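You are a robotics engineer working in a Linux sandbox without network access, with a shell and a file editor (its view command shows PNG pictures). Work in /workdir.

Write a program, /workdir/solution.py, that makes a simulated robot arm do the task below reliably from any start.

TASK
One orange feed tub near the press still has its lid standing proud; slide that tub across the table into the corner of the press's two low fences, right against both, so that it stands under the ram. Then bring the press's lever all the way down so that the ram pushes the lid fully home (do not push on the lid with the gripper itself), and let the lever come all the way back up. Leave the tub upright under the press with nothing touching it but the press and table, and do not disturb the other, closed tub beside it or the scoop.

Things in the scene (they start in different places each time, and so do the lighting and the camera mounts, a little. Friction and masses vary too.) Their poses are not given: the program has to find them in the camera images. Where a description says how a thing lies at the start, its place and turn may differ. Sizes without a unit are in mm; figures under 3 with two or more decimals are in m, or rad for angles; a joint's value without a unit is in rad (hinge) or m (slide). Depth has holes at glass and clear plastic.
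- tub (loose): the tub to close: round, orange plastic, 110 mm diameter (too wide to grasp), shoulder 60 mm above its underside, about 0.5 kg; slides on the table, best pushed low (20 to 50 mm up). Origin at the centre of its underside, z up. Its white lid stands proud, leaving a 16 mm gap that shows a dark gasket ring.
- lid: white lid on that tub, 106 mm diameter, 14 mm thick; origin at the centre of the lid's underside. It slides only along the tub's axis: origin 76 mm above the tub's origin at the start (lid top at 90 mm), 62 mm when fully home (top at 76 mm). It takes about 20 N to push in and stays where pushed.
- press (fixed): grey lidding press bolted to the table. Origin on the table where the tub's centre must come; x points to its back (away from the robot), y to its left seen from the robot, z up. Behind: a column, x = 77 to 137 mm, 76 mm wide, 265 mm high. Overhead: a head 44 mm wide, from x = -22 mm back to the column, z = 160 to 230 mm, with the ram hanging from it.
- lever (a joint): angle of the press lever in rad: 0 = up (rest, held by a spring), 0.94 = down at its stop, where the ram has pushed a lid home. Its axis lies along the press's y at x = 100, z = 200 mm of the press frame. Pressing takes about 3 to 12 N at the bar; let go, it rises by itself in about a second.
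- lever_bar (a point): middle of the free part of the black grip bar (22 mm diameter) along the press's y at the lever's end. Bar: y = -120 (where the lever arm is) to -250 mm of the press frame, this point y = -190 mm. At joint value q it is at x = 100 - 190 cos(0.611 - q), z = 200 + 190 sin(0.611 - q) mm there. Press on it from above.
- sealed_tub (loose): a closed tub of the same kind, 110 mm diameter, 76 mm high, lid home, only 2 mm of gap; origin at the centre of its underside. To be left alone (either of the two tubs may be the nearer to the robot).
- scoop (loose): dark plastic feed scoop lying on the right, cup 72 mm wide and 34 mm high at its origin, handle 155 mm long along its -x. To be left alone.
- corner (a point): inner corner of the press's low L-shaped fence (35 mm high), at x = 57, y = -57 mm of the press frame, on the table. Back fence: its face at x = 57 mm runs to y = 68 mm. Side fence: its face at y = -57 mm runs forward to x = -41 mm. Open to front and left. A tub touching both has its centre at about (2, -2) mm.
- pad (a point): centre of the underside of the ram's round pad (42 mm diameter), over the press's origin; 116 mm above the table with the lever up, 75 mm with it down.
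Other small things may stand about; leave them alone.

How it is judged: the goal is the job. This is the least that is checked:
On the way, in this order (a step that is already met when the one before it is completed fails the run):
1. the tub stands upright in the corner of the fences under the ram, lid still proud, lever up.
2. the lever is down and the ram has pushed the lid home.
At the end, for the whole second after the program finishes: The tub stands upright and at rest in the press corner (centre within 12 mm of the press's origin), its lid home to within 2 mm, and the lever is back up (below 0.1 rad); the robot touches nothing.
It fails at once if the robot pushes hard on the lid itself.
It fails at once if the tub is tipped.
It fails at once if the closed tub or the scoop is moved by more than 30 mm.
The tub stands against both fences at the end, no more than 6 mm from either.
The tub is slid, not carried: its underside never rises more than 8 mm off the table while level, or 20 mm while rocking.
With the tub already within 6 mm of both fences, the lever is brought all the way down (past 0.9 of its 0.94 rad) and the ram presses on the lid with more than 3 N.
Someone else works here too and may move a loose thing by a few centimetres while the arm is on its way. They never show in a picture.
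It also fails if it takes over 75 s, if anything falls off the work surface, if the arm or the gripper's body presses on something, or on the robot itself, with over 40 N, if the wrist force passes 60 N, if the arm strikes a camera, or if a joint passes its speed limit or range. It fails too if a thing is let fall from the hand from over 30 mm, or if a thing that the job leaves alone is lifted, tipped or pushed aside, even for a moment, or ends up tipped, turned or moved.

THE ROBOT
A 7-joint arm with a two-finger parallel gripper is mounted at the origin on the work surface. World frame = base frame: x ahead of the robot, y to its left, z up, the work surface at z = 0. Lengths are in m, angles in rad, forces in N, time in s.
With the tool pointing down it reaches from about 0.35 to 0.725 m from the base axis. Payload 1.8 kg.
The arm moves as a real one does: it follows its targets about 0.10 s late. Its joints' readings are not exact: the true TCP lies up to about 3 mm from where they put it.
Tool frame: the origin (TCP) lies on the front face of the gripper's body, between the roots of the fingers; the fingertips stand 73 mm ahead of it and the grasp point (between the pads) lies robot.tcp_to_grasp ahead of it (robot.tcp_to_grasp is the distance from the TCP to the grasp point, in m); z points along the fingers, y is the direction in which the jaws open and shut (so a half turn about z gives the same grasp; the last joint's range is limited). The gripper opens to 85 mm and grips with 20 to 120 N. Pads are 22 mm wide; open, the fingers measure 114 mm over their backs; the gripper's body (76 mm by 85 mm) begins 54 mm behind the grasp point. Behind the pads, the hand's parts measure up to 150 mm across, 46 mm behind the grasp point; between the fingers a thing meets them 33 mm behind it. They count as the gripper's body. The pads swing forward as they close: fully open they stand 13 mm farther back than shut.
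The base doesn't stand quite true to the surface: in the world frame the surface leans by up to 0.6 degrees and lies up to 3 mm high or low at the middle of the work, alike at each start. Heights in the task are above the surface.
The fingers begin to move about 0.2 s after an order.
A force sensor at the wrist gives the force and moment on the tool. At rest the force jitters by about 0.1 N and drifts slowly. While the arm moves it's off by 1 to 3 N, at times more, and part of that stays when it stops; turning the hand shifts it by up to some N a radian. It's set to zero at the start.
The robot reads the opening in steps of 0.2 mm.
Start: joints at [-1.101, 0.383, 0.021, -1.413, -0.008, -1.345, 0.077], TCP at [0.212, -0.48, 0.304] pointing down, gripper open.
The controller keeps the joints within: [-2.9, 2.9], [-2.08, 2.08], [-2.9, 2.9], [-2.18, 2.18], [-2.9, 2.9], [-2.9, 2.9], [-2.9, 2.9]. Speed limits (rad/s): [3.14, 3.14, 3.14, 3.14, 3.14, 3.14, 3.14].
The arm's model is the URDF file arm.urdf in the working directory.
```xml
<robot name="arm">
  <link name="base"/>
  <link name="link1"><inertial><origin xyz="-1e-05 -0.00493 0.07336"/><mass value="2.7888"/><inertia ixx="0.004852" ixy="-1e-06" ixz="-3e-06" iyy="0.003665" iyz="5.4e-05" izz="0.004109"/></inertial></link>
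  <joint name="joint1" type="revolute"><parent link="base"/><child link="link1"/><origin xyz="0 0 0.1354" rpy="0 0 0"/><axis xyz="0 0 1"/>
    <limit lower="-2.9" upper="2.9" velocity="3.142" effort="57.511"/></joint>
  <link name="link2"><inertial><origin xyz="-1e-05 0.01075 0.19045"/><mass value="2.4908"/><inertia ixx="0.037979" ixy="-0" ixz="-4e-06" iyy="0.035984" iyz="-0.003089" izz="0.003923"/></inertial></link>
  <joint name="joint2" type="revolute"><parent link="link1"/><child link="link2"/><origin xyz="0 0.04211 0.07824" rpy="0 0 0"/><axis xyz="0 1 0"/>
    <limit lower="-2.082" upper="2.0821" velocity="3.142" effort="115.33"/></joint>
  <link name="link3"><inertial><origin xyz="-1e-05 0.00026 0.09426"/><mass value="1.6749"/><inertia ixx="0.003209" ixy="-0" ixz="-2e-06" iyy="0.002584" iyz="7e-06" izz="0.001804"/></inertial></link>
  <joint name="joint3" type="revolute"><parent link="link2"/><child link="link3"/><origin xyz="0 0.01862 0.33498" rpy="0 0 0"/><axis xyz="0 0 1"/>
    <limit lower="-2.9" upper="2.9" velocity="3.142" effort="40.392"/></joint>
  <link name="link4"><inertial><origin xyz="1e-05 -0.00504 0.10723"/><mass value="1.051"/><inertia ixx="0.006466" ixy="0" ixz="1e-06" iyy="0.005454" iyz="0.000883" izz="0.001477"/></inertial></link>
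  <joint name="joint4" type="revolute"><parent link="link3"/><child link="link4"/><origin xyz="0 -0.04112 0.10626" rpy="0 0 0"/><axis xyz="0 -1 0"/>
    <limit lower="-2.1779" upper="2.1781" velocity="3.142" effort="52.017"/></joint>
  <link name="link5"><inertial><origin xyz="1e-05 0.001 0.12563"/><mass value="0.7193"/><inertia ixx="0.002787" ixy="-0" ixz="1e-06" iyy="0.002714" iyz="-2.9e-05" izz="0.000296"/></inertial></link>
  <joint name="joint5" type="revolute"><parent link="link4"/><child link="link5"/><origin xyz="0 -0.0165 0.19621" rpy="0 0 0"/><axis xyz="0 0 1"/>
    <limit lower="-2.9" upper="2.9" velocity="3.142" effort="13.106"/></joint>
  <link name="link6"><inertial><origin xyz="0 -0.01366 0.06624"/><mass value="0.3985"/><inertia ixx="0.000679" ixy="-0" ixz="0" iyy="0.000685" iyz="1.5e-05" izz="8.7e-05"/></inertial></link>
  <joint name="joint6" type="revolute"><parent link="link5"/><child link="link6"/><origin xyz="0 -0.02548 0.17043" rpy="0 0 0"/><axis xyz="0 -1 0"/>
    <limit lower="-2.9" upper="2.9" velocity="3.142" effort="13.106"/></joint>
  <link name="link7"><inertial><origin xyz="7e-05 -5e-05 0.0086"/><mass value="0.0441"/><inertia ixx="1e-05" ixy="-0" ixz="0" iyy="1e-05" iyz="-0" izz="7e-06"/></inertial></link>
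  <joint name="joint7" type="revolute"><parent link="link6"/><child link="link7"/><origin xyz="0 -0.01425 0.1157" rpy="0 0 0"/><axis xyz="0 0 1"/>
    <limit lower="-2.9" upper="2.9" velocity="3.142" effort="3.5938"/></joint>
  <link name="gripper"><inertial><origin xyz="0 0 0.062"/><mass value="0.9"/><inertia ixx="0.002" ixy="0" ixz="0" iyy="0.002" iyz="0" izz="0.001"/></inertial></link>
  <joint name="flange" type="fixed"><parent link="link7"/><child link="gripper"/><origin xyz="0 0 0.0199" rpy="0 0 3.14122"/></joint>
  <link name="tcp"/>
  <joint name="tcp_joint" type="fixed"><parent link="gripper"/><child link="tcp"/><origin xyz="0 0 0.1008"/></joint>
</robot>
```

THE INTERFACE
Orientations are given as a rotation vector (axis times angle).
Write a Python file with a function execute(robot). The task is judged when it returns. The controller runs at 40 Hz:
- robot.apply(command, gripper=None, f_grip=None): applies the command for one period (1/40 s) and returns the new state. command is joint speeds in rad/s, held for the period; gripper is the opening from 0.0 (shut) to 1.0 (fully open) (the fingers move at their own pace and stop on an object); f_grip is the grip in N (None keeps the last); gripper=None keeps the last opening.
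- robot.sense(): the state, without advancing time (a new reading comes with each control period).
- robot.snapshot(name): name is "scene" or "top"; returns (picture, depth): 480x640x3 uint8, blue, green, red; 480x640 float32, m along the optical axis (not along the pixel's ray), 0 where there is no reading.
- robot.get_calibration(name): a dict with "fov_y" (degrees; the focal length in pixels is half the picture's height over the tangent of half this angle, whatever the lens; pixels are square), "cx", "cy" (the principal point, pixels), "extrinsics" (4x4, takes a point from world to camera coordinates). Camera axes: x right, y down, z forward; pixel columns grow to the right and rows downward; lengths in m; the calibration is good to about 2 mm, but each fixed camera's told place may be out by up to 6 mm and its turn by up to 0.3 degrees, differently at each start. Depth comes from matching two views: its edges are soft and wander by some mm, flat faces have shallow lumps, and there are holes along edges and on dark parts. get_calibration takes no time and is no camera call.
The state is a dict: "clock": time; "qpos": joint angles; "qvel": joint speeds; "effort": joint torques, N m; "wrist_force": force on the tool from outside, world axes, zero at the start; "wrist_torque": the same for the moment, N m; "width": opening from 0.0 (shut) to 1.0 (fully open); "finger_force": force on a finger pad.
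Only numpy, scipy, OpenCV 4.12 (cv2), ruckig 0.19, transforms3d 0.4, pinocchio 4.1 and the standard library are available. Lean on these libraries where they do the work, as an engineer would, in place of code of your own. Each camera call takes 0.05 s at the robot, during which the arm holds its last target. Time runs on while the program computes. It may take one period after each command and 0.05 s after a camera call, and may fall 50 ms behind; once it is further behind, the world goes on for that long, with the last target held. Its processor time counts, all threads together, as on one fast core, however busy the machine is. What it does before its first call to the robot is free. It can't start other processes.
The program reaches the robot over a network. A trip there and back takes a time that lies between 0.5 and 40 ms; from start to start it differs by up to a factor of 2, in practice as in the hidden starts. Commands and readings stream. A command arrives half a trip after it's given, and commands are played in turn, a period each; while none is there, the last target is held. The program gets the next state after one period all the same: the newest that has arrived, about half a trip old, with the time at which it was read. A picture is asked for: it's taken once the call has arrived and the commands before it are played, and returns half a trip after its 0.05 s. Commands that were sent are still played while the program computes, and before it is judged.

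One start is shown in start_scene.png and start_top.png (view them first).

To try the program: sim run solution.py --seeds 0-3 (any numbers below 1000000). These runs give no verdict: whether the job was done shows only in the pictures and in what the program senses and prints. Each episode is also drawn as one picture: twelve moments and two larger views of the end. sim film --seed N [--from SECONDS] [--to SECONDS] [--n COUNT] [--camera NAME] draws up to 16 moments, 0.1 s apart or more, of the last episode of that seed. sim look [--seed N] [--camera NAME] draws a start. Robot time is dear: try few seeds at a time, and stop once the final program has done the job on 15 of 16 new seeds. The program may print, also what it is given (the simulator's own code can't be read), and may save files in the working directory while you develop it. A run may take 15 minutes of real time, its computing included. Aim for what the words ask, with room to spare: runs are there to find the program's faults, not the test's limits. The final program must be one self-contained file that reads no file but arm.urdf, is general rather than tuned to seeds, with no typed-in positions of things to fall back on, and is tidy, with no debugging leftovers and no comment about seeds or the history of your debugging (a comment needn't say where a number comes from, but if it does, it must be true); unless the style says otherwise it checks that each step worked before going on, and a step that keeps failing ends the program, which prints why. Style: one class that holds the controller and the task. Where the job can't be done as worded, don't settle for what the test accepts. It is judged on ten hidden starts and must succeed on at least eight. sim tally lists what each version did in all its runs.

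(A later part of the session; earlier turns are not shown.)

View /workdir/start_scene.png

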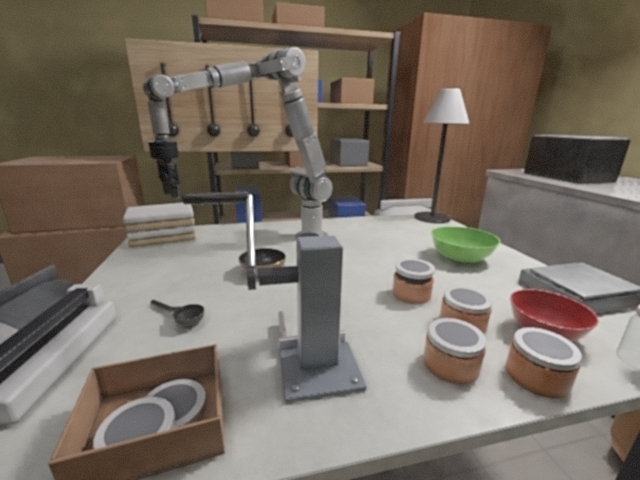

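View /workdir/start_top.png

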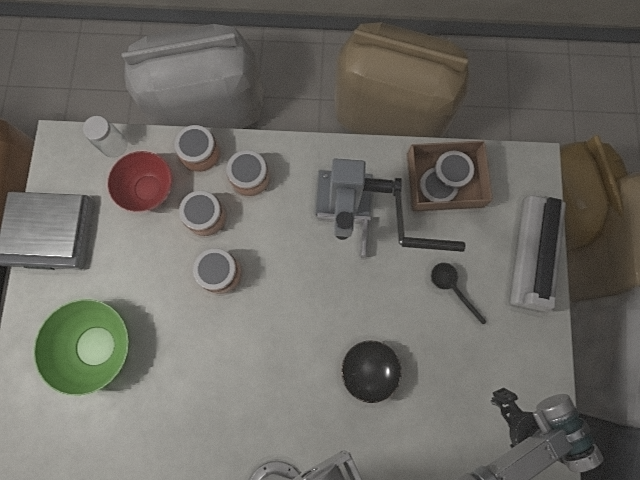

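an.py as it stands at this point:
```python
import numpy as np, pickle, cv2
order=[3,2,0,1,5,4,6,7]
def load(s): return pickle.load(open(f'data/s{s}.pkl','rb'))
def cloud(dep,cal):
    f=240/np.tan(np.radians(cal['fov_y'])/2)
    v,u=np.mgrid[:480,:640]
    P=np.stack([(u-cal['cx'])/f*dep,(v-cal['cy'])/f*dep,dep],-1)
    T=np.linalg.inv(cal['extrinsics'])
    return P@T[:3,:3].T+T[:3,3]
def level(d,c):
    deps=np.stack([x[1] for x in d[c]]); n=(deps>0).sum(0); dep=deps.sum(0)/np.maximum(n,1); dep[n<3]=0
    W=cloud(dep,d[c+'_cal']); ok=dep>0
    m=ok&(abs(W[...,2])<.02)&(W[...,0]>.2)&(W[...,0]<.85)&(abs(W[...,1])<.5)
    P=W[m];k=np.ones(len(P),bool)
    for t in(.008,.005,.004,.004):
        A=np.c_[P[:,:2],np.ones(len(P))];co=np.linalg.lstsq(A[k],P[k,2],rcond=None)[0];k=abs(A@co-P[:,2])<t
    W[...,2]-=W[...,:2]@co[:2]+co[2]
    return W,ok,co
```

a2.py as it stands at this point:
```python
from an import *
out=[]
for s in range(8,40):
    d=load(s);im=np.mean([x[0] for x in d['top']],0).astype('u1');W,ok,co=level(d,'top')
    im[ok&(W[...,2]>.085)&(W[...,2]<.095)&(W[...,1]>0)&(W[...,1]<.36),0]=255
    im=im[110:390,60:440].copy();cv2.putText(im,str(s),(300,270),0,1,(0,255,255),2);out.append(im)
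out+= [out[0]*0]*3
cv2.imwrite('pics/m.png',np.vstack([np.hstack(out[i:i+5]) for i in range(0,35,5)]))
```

```bash
cd /workdir; cat > solution.py <<'E'
"""Slide the open feed tub into the corner of the lidding press and press its lid home.

The half-open hand leans away from the tub, so its two fingertips cradle the round wall
and the hand stays clear of the lid. Straight pushes are planned on a height map and
checked with the camera as they go; the last millimetres and the lever's stop are felt for.
Things are located in the top camera's levelled frame; `bias` takes that to the arm's frame.
"""
from collections import namedtuple

import cv2
import numpy as np
import pinocchio as pin
from ruckig import InputParameter, Ruckig, Trajectory
from scipy import ndimage
from scipy.optimize import least_squares
from scipy.spatial.transform import Rotation

DT = 1 / 40
UP = np.array([0.0, 0.0, 1.0])
ATTEMPTS = 3
MAX_PUSHES = 8

# Tub, and press in its own frame.
TUB_RADIUS, LID_PROUD, LID_HOME = 0.055, 0.090, 0.076
SEAT = np.array([0.002, -0.002])
SEAT_TOLERANCE = 0.004
COLUMN_X, COLUMN_TOP = 0.107, 0.265
PIVOT = np.array([0.100, -0.190, 0.200])
LEVER_LENGTH, LEVER_LEVEL, LEVER_STOP, BAR_RADIUS = 0.190, 0.611, 0.94, 0.011
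PRESS_BOXES = (  # x from, x to, y from, y to, top
    (0.057, 0.069, -0.069, 0.068, 0.035),  # back fence
    (-0.041, 0.069, -0.069, -0.057, 0.035),  # side fence
    (0.077, 0.137, -0.038, 0.038, 0.265),  # column
    (-0.022, 0.077, -0.022, 0.022, 0.245),  # head and ram
    (0.075, 0.125, -0.130, -0.038, 0.225),  # axle
    (-0.067, 0.125, -0.130, -0.110, 0.320),  # lever arm
    (-0.067, -0.044, -0.250, -0.110, 0.320),  # bar
)

# Hand.
FULL_OPENING, PUSH_OPENING, PAD_HALF_WIDTH = 0.085, 0.060, 0.011
TIP_SHUT, TIP_PUSHING = 0.073, 0.068
HAND_SECTIONS = (  # z in the tool frame, half size along x, half size along y
    (0.068, 0.011, 0.042), (0.048, 0.014, 0.047), (0.029, 0.020, 0.054), (0.012, 0.016, 0.070),
    (0.0, 0.038, 0.043), (-0.015, 0.016, 0.072), (-0.030, 0.038, 0.043), (-0.045, 0.016, 0.066),
    (-0.080, 0.038, 0.043), (-0.150, 0.045, 0.045), (-0.230, 0.060, 0.060),
)
STANCES = (  # lean back, lean sideways, height of the contact, cost
    (0.44, 0.0, 0.032, 0.0), (0.35, 0.0, 0.043, 0.15),
    (0.47, 0.30, 0.037, 0.25), (0.47, -0.30, 0.037, 0.25),
)
HEADINGS = np.radians(np.arange(0, 360, 10))
STANDOFF, HOVER, STROKE, RUN_IN = 0.022, 0.095, 0.12, 0.030
SEAT_FORCE, STOP_FORCE = 10.0, 20.0

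# Height map and planning.
CELL, MAP_ORIGIN, MAP_SHAPE, MAP_LAYERS = 0.005, np.array([0.0, -0.70]), (200, 280), 76
MIN_CLEARANCE, AMPLE_CLEARANCE = 0.007, 0.035
REACH_RADII = np.arange(0.25, 0.85, 0.01)

View = namedtuple("View", "grey points valid to_pixels")
Push = namedtuple("Push", "start end course heading stance final")


def unit(angle):
    return np.stack([np.cos(angle), np.sin(angle)], axis=-1)


def bearing(vector):
    return np.arctan2(vector[..., 1], vector[..., 0])


def wrap(angle):
    return (angle + np.pi) % (2 * np.pi) - np.pi


def flat(xy):
    return np.array([xy[0], xy[1], 0.0])


def pointing_down(heading, lean, side):
    """Tool rotation with the fingers swung by `lean` towards `heading` and rolled about it."""
    return Rotation.from_euler("ZXY", [heading, side, -lean]).as_matrix() @ np.diag([1.0, -1.0, -1.0])


class LidPressJob:
    def __init__(self, robot):
        self.robot = robot
        self.model = pin.buildModelFromUrdf("arm.urdf")
        self.data = self.model.createData()
        self.tcp = self.model.getFrameId("tcp")
        self.limits = self.model.upperPositionLimit - 0.06
        self.hand = self.hand_outline()
        self.bias = np.zeros(2)
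        self.reach = self.tabulate_reach()
        self.cells = MAP_ORIGIN + CELL * np.moveaxis(np.indices(MAP_SHAPE), 0, -1)
        self.clutter = np.zeros(MAP_SHAPE, np.float32)
        self.camera_poses = {}
        self.state = robot.sense()
        self.q = self.state["qpos"].copy()
        self.tare = np.zeros(3)
        self.opening = 1.0
        self.half_turn = False

    # ------------------------------------------------------------------ the task

    def run(self):
        self.survey()
        for _ in range(ATTEMPTS):
            self.bring_tub_to_corner()
            if self.work_lever():
                self.report("done: the lid is home and the lever is back up")
                return
        raise RuntimeError("the lid could not be pressed home")

    def report(self, text):
        print(f"{self.state['clock']:5.1f} s  {text}")

    def fence_gaps(self):
        """Gaps between the tub and the back and side fences."""
        return (self.to_press(self.tub) - SEAT) * [-1, 1]

    def bring_tub_to_corner(self):
        for _ in range(MAX_PUSHES):
            if self.fence_gaps().max() < SEAT_TOLERANCE:
                return
            self.carry_out(self.plan()[0])
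        if self.fence_gaps().max() >= SEAT_TOLERANCE:
            raise RuntimeError("the tub could not be brought against both fences")

    def carry_out(self, push):
        """Make one push, or as much of it as the scene allows; end with the hand raised."""
        along = unit(push.course)
        behind = push.start - STANDOFF * along
        poses = [self.push_pose(push, at, lift) for at, lift in
                 ((behind, HOVER), (behind, 0.0), (push.end, 0.0), (push.end, HOVER))]
        self.opening = PUSH_OPENING / FULL_OPENING
        self.travel(self.entry_joints(poses))
        if not self.as_planned(push, push.start, behind):
            return
        self.zero_force()
        if self.move_line(poses[1], 0.12, force_limit=12.0) and self.as_planned(push, push.start, behind):
            if self.slide(push, behind) and push.final:
                self.seat(push)
        here = self.pose(self.q)
        for offset in (flat(-0.015 * along), flat(-0.015 * along) + HOVER * UP):
            self.move_line(pin.SE3(here.rotation, here.translation + offset), 0.15)
        self.look()
        self.report(f"gaps to the fences {np.round(1000 * self.fence_gaps(), 1)} mm")

    def as_planned(self, push, tub_at, hand_at):
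        """Look again: is the tub where it should be, and the rest of the push still clear?"""
        self.look()
        if np.linalg.norm(self.tub - tub_at) > 0.014:
            self.report("the tub is not where it was expected")
            return False
        offsets = self.stance(push.heading, push.stance).act
        hand = np.array([offsets(point) for point in self.hand])
        tub_room = self.tub_room[tuple(self.cell_of(np.linspace(self.tub, push.end, 30)).T)].min()
        hand_room = min(self.hand_room(hand + flat(at)) for at in np.linspace(hand_at, push.end, 30))
        if min(tub_room, hand_room) < MIN_CLEARANCE / 2:
            self.report("something is in the way")
            return False
        return True

    def slide(self, push, behind):
        """Push in strokes with a look after each. A final push stops short of the corner."""
        length = np.linalg.norm(push.end - push.start) - (RUN_IN if push.final else 0.0)
        if length < 0.01:
            return True
        self.zero_force()
        for distance in np.linspace(0, length, int(length / STROKE) + 2)[1:]:
            at = push.start + distance * unit(push.course)
            if not self.move_line(self.push_pose(push, at), 0.08, force_limit=14.0):
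                self.report("the tub met resistance")
                return False
            if not self.as_planned(push, at, at):
                return False
            if distance > 0.05:
                self.bias = self.cradled_centre(push) - self.tub
        return True

    def cradled_centre(self, push):
        """Centre, in the arm's frame, of a tub that lies against both fingertips."""
        offset = self.stance(push.heading, push.stance).translation
        return (self.pose(self.state["qpos"]).translation - offset)[:2]

    def seat(self, push):
        """Run the tub in until it meets a fence, then lean it along each fence into the corner."""
        self.zero_force()
        seat = self.from_press(SEAT)
        diagonal = self.press_yaw - np.pi / 4
        self.move_line(self.push_pose(push, seat), 0.02, force_limit=7.0)
        pose = self.pose(self.q)
        origin = pose.translation.copy()
        for swing in (-0.45, 0.45, 0.0):
            angle = push.heading + np.clip(wrap(diagonal + swing - push.heading), -0.55, 0.55)
            for _ in range(int(1.3 / DT)):
                error = SEAT_FORCE * unit(angle) + self.force()[:2]
                moved = pose.translation + flat(0.0006 * error * DT)
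                if np.linalg.norm(moved - origin) < 0.02:
                    pose = pin.SE3(pose.rotation, moved)
                self.servo(pose)
        self.report(f"seated with {np.linalg.norm(self.force()[:2]):.1f} N")

    def lever_pose(self, angle, lean, lift=0.0):
        """Shut fingertips on top of the bar at a lever angle, rolling on it without slip."""
        follow = 0.4
        rotation = pointing_down(0.0, lean[0] + follow * angle, lean[1])
        across = np.array([np.cos(lean[0] + follow * angle), 0.0, np.sin(lean[0] + follow * angle)])
        normal = np.cross(across, [0.0, 1.0, 0.0])
        roll = BAR_RADIUS * (1 - follow) * (LEVER_STOP / 2 - angle)
        tip = self.bar_at(angle) + (BAR_RADIUS + lift) * normal + roll * across
        press = pin.SE3(pin.rpy.rpyToMatrix(0.0, 0.0, self.press_yaw), flat(self.press_xy + self.bias))
        return press * pin.SE3(rotation, tip - TIP_SHUT * rotation[:, 2])

    @staticmethod
    def bar_at(angle):
        return PIVOT + LEVER_LENGTH * np.array([-np.cos(LEVER_LEVEL - angle), 0.0, np.sin(LEVER_LEVEL - angle)])

    def work_lever(self):
        """Bring the lever to its stop and ride it back up; True if that closed the tub."""
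        above = 0.03
        for lean in np.linspace([0.0, 0.0], [0.25, -0.40], 6):
            poses = [self.lever_pose(0.0, lean, above)] + [self.lever_pose(a, lean) for a in np.linspace(0, 1, 5)]
            if self.solve_path(poses) is not None:
                break
        self.opening = 0.0
        self.travel(self.entry_joints(poses))
        self.look()
        if self.fence_gaps().max() > SEAT_TOLERANCE + 0.001:
            self.report("the tub has left the corner")
            return False
        self.zero_force()
        self.move_line(poses[1], 0.04, force_limit=STOP_FORCE)
        angle, at_stop = self.press_down(lean)
        self.follow(lambda s: self.lever_pose(angle * (1 - s), lean), angle * LEVER_LENGTH, 0.10)
        self.move_line(self.lever_pose(0.0, lean, above), 0.10)
        self.hold(0.5)
        view = self.look()
        height = self.lid_height(view)
        self.report(f"lever stopped at {angle:.2f} rad, lid top at {1000 * height:.1f} mm")
        if not self.lever_is_up(view):
            raise RuntimeError("the lever did not come back up")
        return at_stop and height < LID_HOME + 0.003 and self.fence_gaps().max() < SEAT_TOLERANCE + 0.002

    def press_down(self, lean):
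        """Follow the bar's arc, slowing as the force builds, until the lever bears on its stop."""
        swing = 0.8
        if not self.follow(lambda s: self.lever_pose(swing * s, lean), swing * LEVER_LENGTH, 0.07, 25.0):
            return swing * self.progress, False
        angle, bearing_time = swing, 0.0
        for _ in range(int(6.0 / DT)):
            resisting = np.cos(angle - LEVER_LEVEL) * UP - np.sin(angle - LEVER_LEVEL) * flat(unit(self.press_yaw))
            load = self.force() @ resisting
            angle += np.clip(0.001 * (STOP_FORCE - load), -0.02, 0.02) * DT / LEVER_LENGTH
            self.servo(self.lever_pose(angle, lean))
            bearing_time = bearing_time + DT if load > STOP_FORCE - 2.0 else 0.0
            if bearing_time > 0.5 or angle > LEVER_STOP + 0.12:
                break
        return angle, bearing_time > 0.5 and angle > LEVER_STOP - 0.04

    # ------------------------------------------------------------------ perception

    def survey(self):
        """Find the press and the open tub, and map what stands around them."""
        view = self.capture("top", 3)
        self.locate_press(view)
        self.tub = self.find_lid(view, LID_PROUD, self.press_xy, 0.55, 0.75)
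        if self.tub is None:
            raise RuntimeError("no tub with a proud lid is in sight")
        self.lid_top = LID_PROUD
        self.update_map(view)
        # The two cameras err independently, so their mean is the better first guess.
        second = self.find_lid(self.capture("scene", 1), LID_PROUD, self.tub, 0.03, 0.5)
        if second is not None:
            self.bias = (second - self.tub) / 2

    def look(self):
        """Stand still, find the tub again and bring the map up to date."""
        for _ in range(ATTEMPTS):
            self.hold(0.2)
            view = self.capture("top", 2)
            for height, expected, span in ((self.lid_top, self.tub, 0.2), (LID_HOME, self.from_press(SEAT), 0.02)):
                centre = self.find_lid(view, height, expected, span, 0.25)
                if centre is not None:
                    self.tub, self.lid_top = centre, height
                    self.update_map(view)
                    return view
        raise RuntimeError("the tub is no longer in sight")

    def capture(self, camera, count):
        """Average some snapshots into a grey picture and points in the table's frame."""
        pictures, depths = zip(*(self.robot.snapshot(camera) for _ in range(count)))
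        grey = np.mean([cv2.cvtColor(p, cv2.COLOR_BGR2GRAY) for p in pictures], axis=0, dtype=np.float32)
        depth = cv2.medianBlur(sum(depths) / np.maximum(sum(d > 0 for d in depths), 1).astype(np.float32), 3)
        calibration = self.robot.get_calibration(camera)
        focal = depth.shape[0] / 2 / np.tan(np.radians(calibration["fov_y"]) / 2)
        lens = np.array([[focal, 0, calibration["cx"]], [0, focal, calibration["cy"]], [0, 0, 1]])
        rows, columns = np.indices(depth.shape, dtype=np.float32)
        local = np.dstack([(columns - lens[0, 2]) / focal * depth, (rows - lens[1, 2]) / focal * depth, depth])
        if camera not in self.camera_poses:
            told = np.linalg.inv(calibration["extrinsics"])
            self.camera_poses[camera] = self.levelling(cv2.transform(local, told[:3])[::4, ::4]) @ told
        pose = self.camera_poses[camera]
        return View(grey, cv2.transform(local, pose[:3]), depth > 0, lens @ np.linalg.inv(pose)[:3])

    @staticmethod
    def levelling(points):
        """Transform that puts the table among these points at z = 0."""
        radius = np.hypot(points[..., 0], points[..., 1])
        points = points[(abs(points[..., 2]) < 0.025) & (radius > 0.3) & (radius < 0.85)].astype(float)
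        middle = points[:, :2].mean(axis=0)
        design = np.c_[points[:, :2] - middle, np.ones(len(points))]
        plane = np.array([0.0, 0.0, np.median(points[:, 2])])
        for band in (0.010, 0.006, 0.004, 0.004):
            on = abs(design @ plane - points[:, 2]) < band
            plane = np.linalg.lstsq(design[on], points[on, 2], rcond=None)[0]
        rotation = Rotation.from_rotvec([-plane[1], plane[0], 0.0]).as_matrix()
        return pin.SE3(rotation, flat(middle) - rotation @ [*middle, plane[2]]).homogeneous

    @staticmethod
    def sample(view, image, xy, height):
        """An image's values where a 2-d array of places at one height appears in it."""
        pixels = cv2.perspectiveTransform(xy.astype(np.float32), view.to_pixels[:, [0, 1, 3]]
                                          + np.outer(view.to_pixels[:, 2], [0, 0, height]))
        return cv2.remap(image, pixels, None, cv2.INTER_LINEAR)

    def find_lid(self, view, height, near, span, least_visible):
        """Centre of a lid with its top at `height`, within `span` of `near`, or None."""
        step, rim = 0.003, 23
        half = int(span / step) + rim
        places = near + step * np.moveaxis(np.mgrid[-half:half + 1, -half:half + 1], 0, -1)
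        level = (view.valid & (abs(view.points[..., 2] - height) < 0.006)).astype(np.float32)
        lower = (view.valid & (view.points[..., 2] < height - 0.009)).astype(np.float32)
        on, below = (self.sample(view, mask, places, height) for mask in (level, lower))
        radius = step * np.hypot(*np.mgrid[-rim:rim + 1, -rim:rim + 1])
        disc, ring = np.float32(radius < 0.050), np.float32((radius > 0.056) & (radius < 0.068))
        score = (cv2.matchTemplate(on - below, disc, cv2.TM_CCORR)
                 - cv2.matchTemplate(on, ring, cv2.TM_CCORR)) / disc.sum()
        if score.max() < least_visible:
            return None
        row, column = np.unravel_index(score.argmax(), score.shape)
        centre = places[row + rim, column + rim]
        # Depth edges are soft: refine on the edge between the lid's dark middle and white border.
        spokes, radii = unit(np.linspace(0, 2 * np.pi, 72, endpoint=False)), np.arange(0.026, 0.050, 0.0005)
        for _ in range(2):
            places = centre + spokes[:, None] * radii[:, None]
            rise = ndimage.gaussian_filter1d(self.sample(view, view.grey, places, height), 3, order=1, mode="nearest")
            seen = self.sample(view, level, places, height)[:, 8:-12].min(axis=1) > 0.5
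            edge = places[np.arange(len(spokes)), rise.argmax(axis=1)][seen]
            if len(edge) < 18:
                break
            centre = least_squares(lambda p: np.linalg.norm(edge - p[:2], axis=1) - p[2], [*centre, 0.038],
                                   loss="cauchy", f_scale=0.001).x[:2]
        return centre

    def lid_height(self, view):
        heights = view.points[view.valid & (np.linalg.norm(view.points[..., :2] - self.tub, axis=-1) < 0.046), 2]
        return np.median(heights[abs(heights - (LID_HOME + LID_PROUD) / 2) < 0.02])

    def lever_is_up(self, view):
        bar = self.bar_at(0.0)
        points = self.to_press(view.points[view.valid & (abs(view.points[..., 2] - bar[2] - 0.005) < 0.015)][:, :2])
        return np.sum((abs(points[:, 0] - bar[0]) < 0.02) & (abs(points[:, 1] - bar[1]) < 0.08)) > 20

    def locate_press(self, view):
        """Pair the column's top with the lever's bar; the two fix the press's place and turn."""
        def patches(low, high):
            mask = view.valid & (view.points[..., 2] > low) & (view.points[..., 2] < high) & ~on_arm
            labels, count = ndimage.label(mask)
            return [view.points[labels == i, :2].astype(float)
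                    for i in np.flatnonzero(np.bincount(labels.ravel())[1:] > 100) + 1]

        on_arm = self.arm_mask(view)
        bar = self.bar_at(0.0)
        spacing = np.array([bar[0] - COLUMN_X, bar[1] + 0.005])
        pairs = [(top.mean(axis=0), rod) for top in patches(COLUMN_TOP - 0.010, COLUMN_TOP + 0.012)
                 for rod in patches(bar[2] - 0.006, bar[2] + 0.022)]
        misfit = [abs(np.linalg.norm(rod.mean(axis=0) - top) - np.linalg.norm(spacing)) for top, rod in pairs]
        if not pairs or min(misfit) > 0.025:
            raise RuntimeError("the press is not in sight")
        top, rod = pairs[np.argmin(misfit)]
        self.press_yaw = wrap(bearing(rod.mean(axis=0) - top) - bearing(spacing))
        for _ in range(4):
            self.press_xy = top - COLUMN_X * unit(self.press_yaw)
            local = self.to_press(rod)
            middle = local[local[:, 1] < -0.135].mean(axis=0)
            self.press_yaw += (middle[0] - bar[0]) / -middle[1]
        self.press_xy = top - COLUMN_X * unit(self.press_yaw)
        local = self.to_press(self.cells)
        self.press_heights = np.zeros(MAP_SHAPE, np.float32)
        for x0, x1, y0, y1, height in PRESS_BOXES:
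            inside = (local[..., 0] > x0) & (local[..., 0] < x1) & (local[..., 1] > y0) & (local[..., 1] < y1)
            self.press_heights[inside] = np.maximum(self.press_heights[inside], height)
        self.press_distance = CELL * ndimage.distance_transform_edt(self.press_heights == 0)

    def to_press(self, xy):
        return (xy - self.press_xy) @ unit(self.press_yaw + np.array([0, np.pi / 2])).T

    def from_press(self, xy):
        return self.press_xy + xy @ unit(self.press_yaw + np.array([0, np.pi / 2]))

    def arm_mask(self, view):
        """Pixels that may show the robot itself."""
        tip = self.pose(self.state["qpos"]).act(0.01 * UP)
        chain = [np.zeros(3), *(self.data.oMi[j].translation for j in (2, 4, 6)), tip]
        raised = view.valid & (view.points[..., 2] > 0.012)
        points = view.points[raised]
        close = np.zeros(len(points), bool)
        for a, b, radius in zip(chain, chain[1:], (0.14, 0.14, 0.12, 0.09)):
            along = np.clip((points - a) @ (b - a) / ((b - a) @ (b - a)), 0, 1)
            close |= np.linalg.norm(points - a - np.outer(along, b - a), axis=1) < radius
        mask = np.zeros(raised.shape, np.uint8)
        mask[raised] = close
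        return cv2.dilate(mask, np.ones((9, 9), np.uint8)) > 0

    @staticmethod
    def cell_of(xy):
        return np.clip(np.rint((xy - MAP_ORIGIN) / CELL).astype(int), 0, np.array(MAP_SHAPE) - 1)

    def update_map(self, view):
        """Refresh the heights of whatever is in sight, and the free room around them."""
        # Pixels on a steep step in depth hang in mid-air.
        steps = cv2.morphologyEx(np.where(view.valid, view.points[..., 2], 0), cv2.MORPH_GRADIENT, np.ones((3, 3)))
        points = view.points[view.valid & ~self.arm_mask(view) & (steps < 0.09) & (view.points[..., 2] > -0.02)]
        seen = np.full(MAP_SHAPE, -1, np.float32)
        np.maximum.at(seen, tuple(self.cell_of(points[:, :2]).T), points[:, 2])
        self.clutter = np.where(seen > -1, seen, self.clutter)
        own = np.linalg.norm(self.cells - self.tub, axis=-1) < TUB_RADIUS + 0.012
        self.clutter[own | (self.press_distance < 0.018) | (self.clutter < 0.015)] = 0

        def distance(blocked):
            return CELL * cv2.distanceTransform(np.uint8(~blocked), cv2.DIST_L2, 5)

        self.tub_room = distance(self.clutter > 0) - TUB_RADIUS
        heights = np.maximum(self.clutter, self.press_heights)
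        squared = np.stack([np.minimum(distance(heights > CELL * layer), AMPLE_CLEARANCE) ** 2
                            for layer in range(MAP_LAYERS)])
        room = squared.copy()
        for rise in range(1, int(AMPLE_CLEARANCE / CELL)):
            np.minimum(room[rise:], squared[:-rise] + np.float32((CELL * rise) ** 2), out=room[rise:])
        self.room = np.sqrt(room)

    def hand_room(self, points):
        layers = np.clip(np.rint(points[:, 2] / CELL).astype(int), 0, MAP_LAYERS - 1)
        return self.room[(layers, *self.cell_of(points[:, :2]).T)].min()

    # ------------------------------------------------------------------ push planning

    @staticmethod
    def hand_outline():
        return np.array([(x * half_x, y * half_y, z) for z, half_x, half_y in HAND_SECTIONS
                         for x in (-1, 1) for y in ((-1, -0.5, 0, 0.5, 1) if z > -0.04 else (-1, 1))])

    @staticmethod
    def stance(heading, index):
        """Tool pose that cradles a tub standing at the origin."""
        lean, side, height, _ = STANCES[index]
        rotation = pointing_down(heading, lean, side)
        depth = np.sqrt(TUB_RADIUS ** 2 - (PUSH_OPENING / 2 * np.cos(side)) ** 2)
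        between_contacts = flat(-depth * unit(heading)) + height * UP
        return pin.SE3(rotation, between_contacts - rotation @ [PAD_HALF_WIDTH, 0.0, TIP_PUSHING])

    def push_pose(self, push, centre, lift=0.0):
        stance = self.stance(push.heading, push.stance)
        return pin.SE3(stance.rotation, stance.translation + flat(centre + self.bias) + lift * UP)

    def tabulate_reach(self):
        """Can the arm take a stance, low and hovering? By stance, heading off radial and radius."""
        table = np.ones((len(STANCES), len(HEADINGS), len(REACH_RADII)), bool)
        middle = len(REACH_RADII) // 2
        for index, h, lift in np.ndindex(len(STANCES), len(HEADINGS), 2):
            stance = self.stance(HEADINGS[h], index)
            for sweep in (range(middle, len(REACH_RADII)), range(middle, -1, -1)):
                q = None
                for r in sweep:
                    pose = pin.SE3(stance.rotation, stance.translation + [REACH_RADII[r], 0.0, lift * HOVER])
                    q, solved = self.solve(pose, self.ready_joints(pose) if q is None else q)
                    if not (solved and -2.05 < q[3] < -0.42):
                        table[index, h, r] = False
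                        q = None
        return table

    def stance_costs(self, low, high):
        """Cost of every stance and heading for a tub in each cell of a window of the map."""
        places = self.cells[low[0]:high[0], low[1]:high[1]]
        pad = 60
        room = np.pad(self.room, ((0, 0), (pad, pad), (pad, pad)), mode="edge")
        radii = np.clip(np.rint((np.linalg.norm(places, axis=-1) - REACH_RADII[0]) / 0.01).astype(int),
                        0, len(REACH_RADII) - 1)
        radial = np.rint(bearing(places) / HEADINGS[1]).astype(int)
        costs = np.empty((len(STANCES), len(HEADINGS), *radii.shape), np.float32)
        for index, h in np.ndindex(costs.shape[:2]):
            stance = self.stance(HEADINGS[h], index)
            least = np.full(radii.shape, AMPLE_CLEARANCE, np.float32)
            for i, j, k in np.rint((self.hand @ stance.rotation.T + stance.translation) / CELL).astype(int):
                i, j = i + pad, j + pad
                np.minimum(least, room[k, low[0] + i:high[0] + i, low[1] + j:high[1] + j], out=least)
            reachable = self.reach[index, (h - radial) % len(HEADINGS), radii]
            costs[index, h] = np.where(reachable, self.crowding(least), np.inf)
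        return costs

    @staticmethod
    def crowding(room):
        return np.where(room < MIN_CLEARANCE, np.inf, 4 * np.maximum(1 - room / AMPLE_CLEARANCE, 0) ** 2)

    def plan(self):
        """Cheapest chain of straight pushes into the corner (A* over a grid of stops)."""
        aim = self.from_press(SEAT + [-0.004, 0.004])
        diagonal = self.press_yaw - np.pi / 4
        low = self.cell_of(np.minimum(self.tub, aim) - [0.24, 0.10])
        high = self.cell_of(np.maximum(self.tub, aim) + 0.12)
        stance_cost = self.stance_costs(low, high)
        window = np.s_[low[0]:high[0], low[1]:high[1]]
        final_cost = self.crowding(self.tub_room[window])
        open_cost = final_cost + self.crowding(self.press_distance[window] - TUB_RADIUS + 0.005) / 2
        surcharge = np.array([s[3] for s in STANCES])[:, None, None]

        def best_pushes(start, ends, final):
            lengths, courses = np.linalg.norm(ends - start, axis=1), bearing(ends - start)
            if final and lengths[0] < 0.025:
                courses = diagonal + np.clip(wrap(courses - diagonal), -0.35, 0.35)

            def cells_along(first):
                cells = np.clip(self.cell_of(np.linspace(first, ends, 24, axis=1)), low, high - 1) - low
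                return cells[..., 0], cells[..., 1]

            def worst_and_mean(cost):
                return (cost.max(axis=-1) + cost.mean(axis=-1)) / 2

            h = (np.rint(courses / HEADINGS[1]).astype(int) + np.array([[-1], [0], [1]])) % len(HEADINGS)
            rows, columns = cells_along(start - STANDOFF * unit(courses))
            cost = worst_and_mean(stance_cost[:, h[..., None], rows, columns]) + surcharge
            cost += 2 * wrap(HEADINGS[h] - courses) ** 2 + 1 + 2 * lengths
            cost += worst_and_mean((final_cost if final else open_cost)[cells_along(np.tile(start, (len(ends), 1)))])
            if final:
                askew = abs(wrap(HEADINGS[h] - diagonal))
                cost += np.where((askew < 0.7) & (abs(wrap(courses - diagonal)) < 0.75), (askew / 0.45) ** 4, np.inf)
            cost = cost.reshape(-1, len(ends))
            choice, n = cost.argmin(axis=0), np.arange(len(ends))
            return cost[choice, n], np.c_[courses, HEADINGS[h[choice % 3, n]], choice // 3]

        stops = np.vstack([self.tub, self.cells[window][::3, ::3][open_cost[::3, ::3] < 4]])
        to_go = 1 + 2 * np.linalg.norm(stops - aim, axis=1)
        spent, chains = np.full(len(stops), np.inf), {0: []}
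        spent[0], waiting = 0.0, np.ones(len(stops), bool)
        best_cost, best_chain = 20.0, None
        for _ in range(400):
            promise = np.where(waiting, spent + to_go, np.inf)
            u = promise.argmin()
            if promise[u] >= best_cost:
                break
            waiting[u] = False
            (cost,), (how,) = best_pushes(stops[u], aim[None], True)
            if spent[u] + cost < best_cost:
                best_cost, best_chain = spent[u] + cost, chains[u] + [Push(stops[u], aim, *how[:2], int(how[2]), True)]
            lengths = np.linalg.norm(stops - stops[u], axis=1)
            bound = spent[u] + 1 + 2 * lengths
            targets = np.flatnonzero(waiting & (lengths > 0.03) & (bound < spent) & (bound + to_go < best_cost))
            if len(targets):
                for v, cost, how in zip(targets, *best_pushes(stops[u], stops[targets], False)):
                    if spent[u] + cost < spent[v]:
                        spent[v] = spent[u] + cost
                        chains[v] = chains[u] + [Push(stops[u], stops[v], *how[:2], int(how[2]), False)]
        if best_chain is None:
            raise RuntimeError("no way to the corner leaves the other things untouched")
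        return best_chain

    # ------------------------------------------------------------------ kinematics

    def pose(self, q):
        """Tool pose; a half turn of the symmetric hand is hidden from the task."""
        pin.framesForwardKinematics(self.model, self.data, q)
        pose = self.data.oMf[self.tcp]
        return pin.SE3(pose.rotation * ([-1, -1, 1] if self.half_turn else 1), pose.translation)

    def solve(self, target, q, iterations=30):
        """Damped least-squares inverse kinematics that is slow to swing the elbow sideways."""
        mobility = np.array([1.0, 1.0, 0.15, 1.0, 1.0, 1.0, 1.0])
        for _ in range(iterations):
            pose = self.pose(q)
            error = np.r_[target.translation - pose.translation, pin.log3(target.rotation @ pose.rotation.T)]
            if error @ error < 1e-10:
                break
            jacobian = pin.computeFrameJacobian(self.model, self.data, q, self.tcp, pin.LOCAL_WORLD_ALIGNED)
            change = mobility * (jacobian.T @ np.linalg.solve(mobility * jacobian @ jacobian.T + 1e-4 * np.eye(6), error))
            q = np.clip(q + change / max(1.0, abs(change).max() / 0.3), -self.limits, self.limits)
        return q, error @ error < 1e-6

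    def ready_joints(self, target):
        """An elbow-up posture to start the search for `target` from."""
        q = np.array([bearing(target.act(-0.24 * UP)), 0.7, 0.0, -1.4, 0.0, -1.0, 0.0])
        q[6] = np.clip(bearing((self.pose(q).rotation.T @ target.rotation)[:, 0]), -2.8, 2.8)
        return q

    def solve_path(self, poses):
        """Joints along straight lines through the poses, or None if the arm can't follow them."""
        path = [self.ready_joints(poses[0])]
        for a, b in zip(poses[:1] + poses, poses):
            for s in np.linspace(0.1, 1, 10):
                q, solved = self.solve(pin.SE3.Interpolate(a, b, s), path[-1])
                if not solved or q[3] > -0.3:
                    return None
                path.append(q)
        return np.array(path[1:])

    def entry_joints(self, poses):
        """Joints at the first pose, with the hand turned the way that suits the whole path."""
        options = []
        for self.half_turn in (False, True):
            path = self.solve_path(poses)
            if path is not None:
                options.append((abs(path[0, 6] - self.q[6]) + 10 * max(abs(path[:, 6]).max() - 2.4, 0),
                                self.half_turn, path[0]))
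        if not options:
            raise RuntimeError("the next move is out of the arm's reach")
        _, self.half_turn, q = min(options, key=lambda option: option[0])
        return q

    # ------------------------------------------------------------------ control

    def step(self, q):
        speeds = (q - self.q) / DT
        speeds /= max(1.0, abs(speeds).max() / 2.2)
        self.state = self.robot.apply(speeds, gripper=self.opening, f_grip=60.0)
        self.q = self.q + speeds * DT

    def servo(self, pose):
        self.step(self.solve(pose, self.q, 5)[0])

    def hold(self, seconds):
        for _ in range(round(seconds / DT)):
            self.step(self.q)

    def zero_force(self):
        readings = []
        for _ in range(4):
            self.step(self.q)
            readings.append(self.state["wrist_force"])
        self.tare = np.mean(readings, axis=0)

    def force(self):
        return self.state["wrist_force"] - self.tare

    @staticmethod
    def profile(length, speed, acceleration):
        """Share of the way covered after each period of a smooth move from rest to rest."""
        length = max(length, 1e-4)
        request, trajectory = InputParameter(1), Trajectory(1)
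        request.current_position, request.target_position = [0.0], [length]
        request.max_velocity, request.max_acceleration, request.max_jerk = [speed], [acceleration], [8 * acceleration]
        Ruckig(1).calculate(request, trajectory)
        times = np.minimum(np.arange(DT, trajectory.duration + DT, DT), trajectory.duration)
        return [trajectory.at_time(t)[0][0] / length for t in times]

    def follow(self, pose_at, length, speed, force_limit=np.inf):
        """Follow pose_at(0..1); False if the force passed the limit before the end."""
        for self.progress in self.profile(length, speed, 0.4):
            self.servo(pose_at(self.progress))
            if np.linalg.norm(self.force()) > force_limit:
                return False
        return True

    def move_line(self, target, speed, force_limit=np.inf):
        start = self.pose(self.q)
        length = np.linalg.norm(target.translation - start.translation)
        return self.follow(lambda s: pin.SE3.Interpolate(start, target, s), length, speed, force_limit)

    def travel(self, goal):
        """Move in joint space, raising the shoulder on the way as much as it takes to stay clear."""
        def joints(s):
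            q = self.start + s * (goal - self.start)
            q[1] -= arch * np.sin(np.pi * s)
            return q

        def room(s):
            pose = self.pose(joints(s))
            points = self.hand @ pose.rotation.T + pose.translation - flat(self.bias)
            return min(self.hand_room(points), points[:, 2].min() - LID_PROUD)

        self.start = self.q.copy()
        shares = np.linspace(0, 1, 61)
        for arch in np.arange(0.0, 1.1, 0.05):
            needed = np.minimum(0.03, min(room(0), room(1)) - 0.004 + 0.15 * np.minimum(shares, 1 - shares))
            if all(room(s) >= least for s, least in zip(shares, needed)):
                break
        else:
            raise RuntimeError("there is no clear way for the arm to its next place")
        length = abs(np.gradient([joints(s) for s in shares], shares, axis=0) * [1, 1, 1, 1, 0.7, 0.7, 0.6]).max()
        for s in self.profile(length, 1.1, 2.0):
            self.step(joints(s))


def execute(robot):
    job = LidPressJob(robot)
    try:
        job.run()
    except RuntimeError as reason:
        print(f"stopped: {reason}")
E
sed -i 's/^        self.reach = self.tabulate_reach()/        self.half_turn = False\n        self.reach = self.tabulate_reach()/' solution.py
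python3 - <<'E'
s=open('solution.py').read()
s=s.replace("        self.opening = 1.0\n        self.half_turn = False\n","        self.opening = 1.0\n")
open('solution.py','w').write(s)
E
cat > off.py <<'E'
import sys,time,pickle,os,numpy as np,cv2
import solution as S
from an import load
class Fake:
    def __init__(s,d): s.d=d;s.i=0;s.q=d['s']['qpos'].copy();s.t=0
    def sense(s): return dict(s.d['s'],qpos=s.q.copy(),clock=s.t)
    def apply(s,v,gripper=None,f_grip=None): s.q+=v/40;s.t+=1/40;return s.sense()
    def snapshot(s,c):
        s.i+=1;return s.d[c if c in s.d else 'top'][s.i%3]
    def get_calibration(s,c): return s.d[(c if c in s.d else 'top')+'_cal']
orig=S.LidPressJob.tabulate_reach
key='data/reach%d.pkl'%abs(hash(S.STANCES))
def cached(self):
    if not os.path.exists(key):
        t=time.time();pickle.dump(orig(self),open(key,'wb'));print('reach',time.time()-t)
    return pickle.load(open(key,'rb'))
S.LidPressJob.tabulate_reach=cached
def job(s):
    j=S.LidPressJob(Fake(load(s)));j.survey();return j
if __name__=='__main__':
  out=[]
  for s in range(40):
    t=time.process_time();j=job(s);t1=time.process_time()
    try: ch=j.plan()
    except RuntimeError as e: ch=[];print(e)
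    t2=time.process_time()
    img=cv2.applyColorMap(np.clip(np.maximum(j.clutter,j.press_heights)/.12*255,0,255).astype('u1'),cv2.COLORMAP_TURBO)
    img=cv2.resize(img,None,fx=3,fy=3,interpolation=0)
    px=lambda p:tuple(((p-S.MAP_ORIGIN)/S.CELL*3+1)[::-1].astype(int).tolist())
    cv2.circle(img,px(j.tub),33,(255,255,255));txt=''
    for p in ch:
        cv2.line(img,px(p.start),px(p.end),(255,255,255));cv2.circle(img,px(p.end),33,(200,200,200))
        st=j.stance(p.heading,p.stance);H=j.hand@st.rotation.T+st.translation
        b=p.start-S.STANDOFF*S.unit(p.course)
        for h in H[H[:,2]<.1]: cv2.circle(img,px(h[:2]+b),1,(0,255,0))
        hr=min(j.hand_room(H+S.flat(a)) for a in np.linspace(b,p.end,40));tr=j.tub_room[tuple(j.cell_of(np.linspace(p.start,p.end,40)).T)].min()
        poses=[j.push_pose(p,a,l) for a,l in((b,S.HOVER),(b,0),(p.end,0),(p.end,S.HOVER))]
        try: j.entry_joints(poses);P=j.solve_path(poses);ik='q3 %.1f q6 %.2f'%(abs(P[:,2]).max(),abs(P[:,5]).min())
        except RuntimeError: ik='IKFAIL'
        txt+=' | c%.0f h%.0f s%d L%.0f room %.0f/%.0f %s'%(np.degrees(S.wrap(p.course-j.press_yaw)),np.degrees(S.wrap(p.heading-j.press_yaw)),p.stance,1e3*np.linalg.norm(p.end-p.start),hr*1e3,tr*1e3,ik)
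    print(s,'%.1f %.1f'%(t1-t,t2-t1),j.press_xy.round(3),round(np.degrees(j.press_yaw)),(j.bias*1e3).round(),txt)
    img=img[180:540,330:740][::-1,::-1].copy();cv2.putText(img,str(s),(5,350),0,1,(255,255,255),2);out.append(cv2.resize(img,None,fx=.65,fy=.65,interpolation=cv2.INTER_AREA))
  cv2.imwrite('pics/m.png',np.vstack([np.hstack(out[i:i+8]) for i in range(0,40,8)]))
E
OMP_NUM_THREADS=1 OPENBLAS_NUM_THREADS=1 python3 off.py
```

View /workdir/pics/m.png

```text
reach 8.137450933456421
no way to the corner leaves the other things untouched
0 8.3 0.1 [ 0.623 -0.073] -6 [-4. -1.] 
no way to the corner leaves the other things untouched
1 0.2 0.1 [0.596 0.015] 8 [ 3. -6.] 
no way to the corner leaves the other things untouched
2 0.2 0.1 [ 0.608 -0.142] -6 [-6.  3.] 
no way to the corner leaves the other things untouched
3 0.2 0.1 [ 0.592 -0.106] 8 [-0.  2.] 
no way to the corner leaves the other things untouched
4 0.1 0.1 [ 0.649 -0.034] 1 [-2. -2.] 
no way to the corner leaves the other things untouched
5 0.2 0.3 [ 0.618 -0.06 ] -2 [-0. -1.] 
no way to the corner leaves the other things untouched
6 0.2 0.4 [ 0.639 -0.058] 1 [ 2. -0.] 
no way to the corner leaves the other things untouched
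7 0.1 0.1 [ 0.641 -0.087] -12 [-3.  3.] 
8 0.1 0.1 [ 0.602 -0.05 ] 3 [-0.  0.]  | c-81 h-73 s2 L193 room 11/10 q3 0.2 q6 0.42
9 0.1 0.1 [ 0.617 -0.123] 5 [ 0. -0.]  | c-89 h-75 s1 L282 room 5/11 q3 0.1 q6 0.80 | c-69 h-55 s0 L90 room 22/98 q3 0.1 q6 0.49
no way to the corner leaves the other things untouched
10 0.1 0.1 [ 0.62  -0.096] -9 [-0.  0.] 
no way to the corner leaves the other things untouched
11 0.1 0.1 [ 0.602 -0.084] -10 [-0.  0.] 
no way to the corner leaves the other things untouched
12 0.1 0.1 [0.595 0.03 ] -5 [ 0. -0.] 
no way to the corner leaves the other things untouched
13 0.1 0.1 [ 0.653 -0.051] 0 [-0.  0.] 
14 0.2 0.1 [ 0.652 -0.061] 6 [-0. -0.]  | c-69 h-56 s1 L249 room 9/11 q3 0.1 q6 0.68
15 0.1 0.1 [ 0.633 -0.018] -11 [ 0. -0.]  | c-70 h-59 s1 L79 room 18/10 q3 0.1 q6 0.85 | c-22 h-29 s1 L121 room 18/35 q3 0.1 q6 0.54
16 0.1 0.2 [ 0.629 -0.151] 5 [-0. -0.]  | c-107 h-105 s1 L460 room 0/14 q3 0.1 q6 0.82 | c64 h65 s0 L209 room 31/43 q3 0.1 q6 0.88 | c-60 h-55 s0 L152 room 22/55 q3 0.1 q6 0.48
17 0.1 0.1 [ 0.627 -0.063] 3 [-0.  0.]  | c-56 h-53 s1 L285 room 15/14 q3 0.1 q6 0.64
no way to the corner leaves the other things untouched
18 0.1 0.1 [ 0.639 -0.01 ] -5 [-0.  0.] 
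no way to the corner leaves the other things untouched
19 0.1 0.5 [0.615 0.008] -4 [-0.  0.] 
20 0.2 0.1 [ 0.615 -0.101] -3 [ 0. -0.]  | c-62 h-47 s1 L321 room 18/11 q3 0.1 q6 0.60
no way to the corner leaves the other things untouched
21 0.1 0.3 [ 0.666 -0.056] -8 [-0.  0.] 
no way to the corner leaves the other things untouched
22 0.2 0.1 [ 0.599 -0.103] 8 [ 0. -0.] 
no way to the corner leaves the other things untouched
23 0.1 0.1 [ 0.653 -0.042] -4 [0. 0.] 
no way to the corner leaves the other things untouched
24 0.1 0.1 [ 0.634 -0.043] 6 [ 0. -0.] 
no way to the corner leaves the other things untouched
25 0.1 0.2 [ 0.613 -0.146] 4 [0. 0.] 
26 0.2 0.1 [ 0.595 -0.078] 4 [0. 0.]  | c-72 h-64 s1 L308 room 11/10 q3 0.1 q6 0.69
27 0.1 0.1 [ 0.661 -0.097] -6 [ 0. -0.]  | c-78 h-64 s1 L138 room 5/7 q3 0.0 q6 1.01 | c-76 h-64 s0 L172 room 25/75 q3 0.1 q6 0.85
28 0.1 0.2 [ 0.642 -0.071] -10 [-0. -0.]  | c-61 h-50 s2 L92 room 7/10 q3 0.1 q6 0.72 | c-80 h-80 s1 L165 room 18/10 q3 0.0 q6 1.24 | c-84 h-70 s3 L124 room 21/64 q3 0.0 q6 1.40
no way to the corner leaves the other things untouched
29 0.1 0.5 [ 0.603 -0.013] 11 [-0. -0.] 
30 0.1 0.2 [ 0.613 -0.101] 0 [ 0. -0.]  | c-64 h-50 s2 L171 room 14/9 q3 0.2 q6 0.26 | c-141 h-130 s1 L96 room 29/95 IKFAIL | c-57 h-50 s0 L94 room 21/99 q3 0.1 q6 0.51
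31 0.2 0.1 [ 0.605 -0.072] 3 [ 0. -0.]  | c-68 h-53 s1 L277 room 16/7 q3 0.1 q6 0.61
no way to the corner leaves the other things untouched
32 0.1 0.6 [ 0.586 -0.02 ] 3 [ 0. -0.] 
33 0.1 0.3 [ 0.612 -0.091] -11 [0. 0.]  | c-63 h-49 s1 L145 room 11/10 q3 0.0 q6 0.99 | c-106 h-109 s2 L134 room 32/59 q3 0.1 q6 1.22 | c-70 h-59 s1 L95 room 18/77 q3 0.1 q6 0.81
no way to the corner leaves the other things untouched
34 0.2 0.3 [ 0.63  -0.026] 1 [-0. -0.] 
35 0.2 0.1 [ 0.606 -0.059] 6 [-0. -0.]  | c-77 h-66 s2 L149 room 5/11 q3 0.2 q6 0.41 | c-152 h-146 s1 L54 room 35/104 q3 0.0 q6 1.44 | c-62 h-56 s0 L98 room 22/97 q3 0.1 q6 0.54
36 0.2 0.1 [ 0.647 -0.046] 6 [-0.  0.]  | c-90 h-76 s1 L115 room 10/10 q3 0.0 q6 1.04 | c-130 h-116 s1 L54 room 28/54 q3 0.0 q6 1.36 | c-76 h-66 s3 L85 room 5/61 q3 0.1 q6 1.14
no way to the corner leaves the other things untouched
37 0.2 0.1 [ 0.635 -0.094] -3 [-0.  0.] 
no way to the corner leaves the other things untouched
38 0.2 0.4 [ 0.64 -0.15] -1 [-0. -0.] 
no way to the corner leaves the other things untouched
39 0.2 0.4 [ 0.615 -0.037] 3 [-0. -0.]
```

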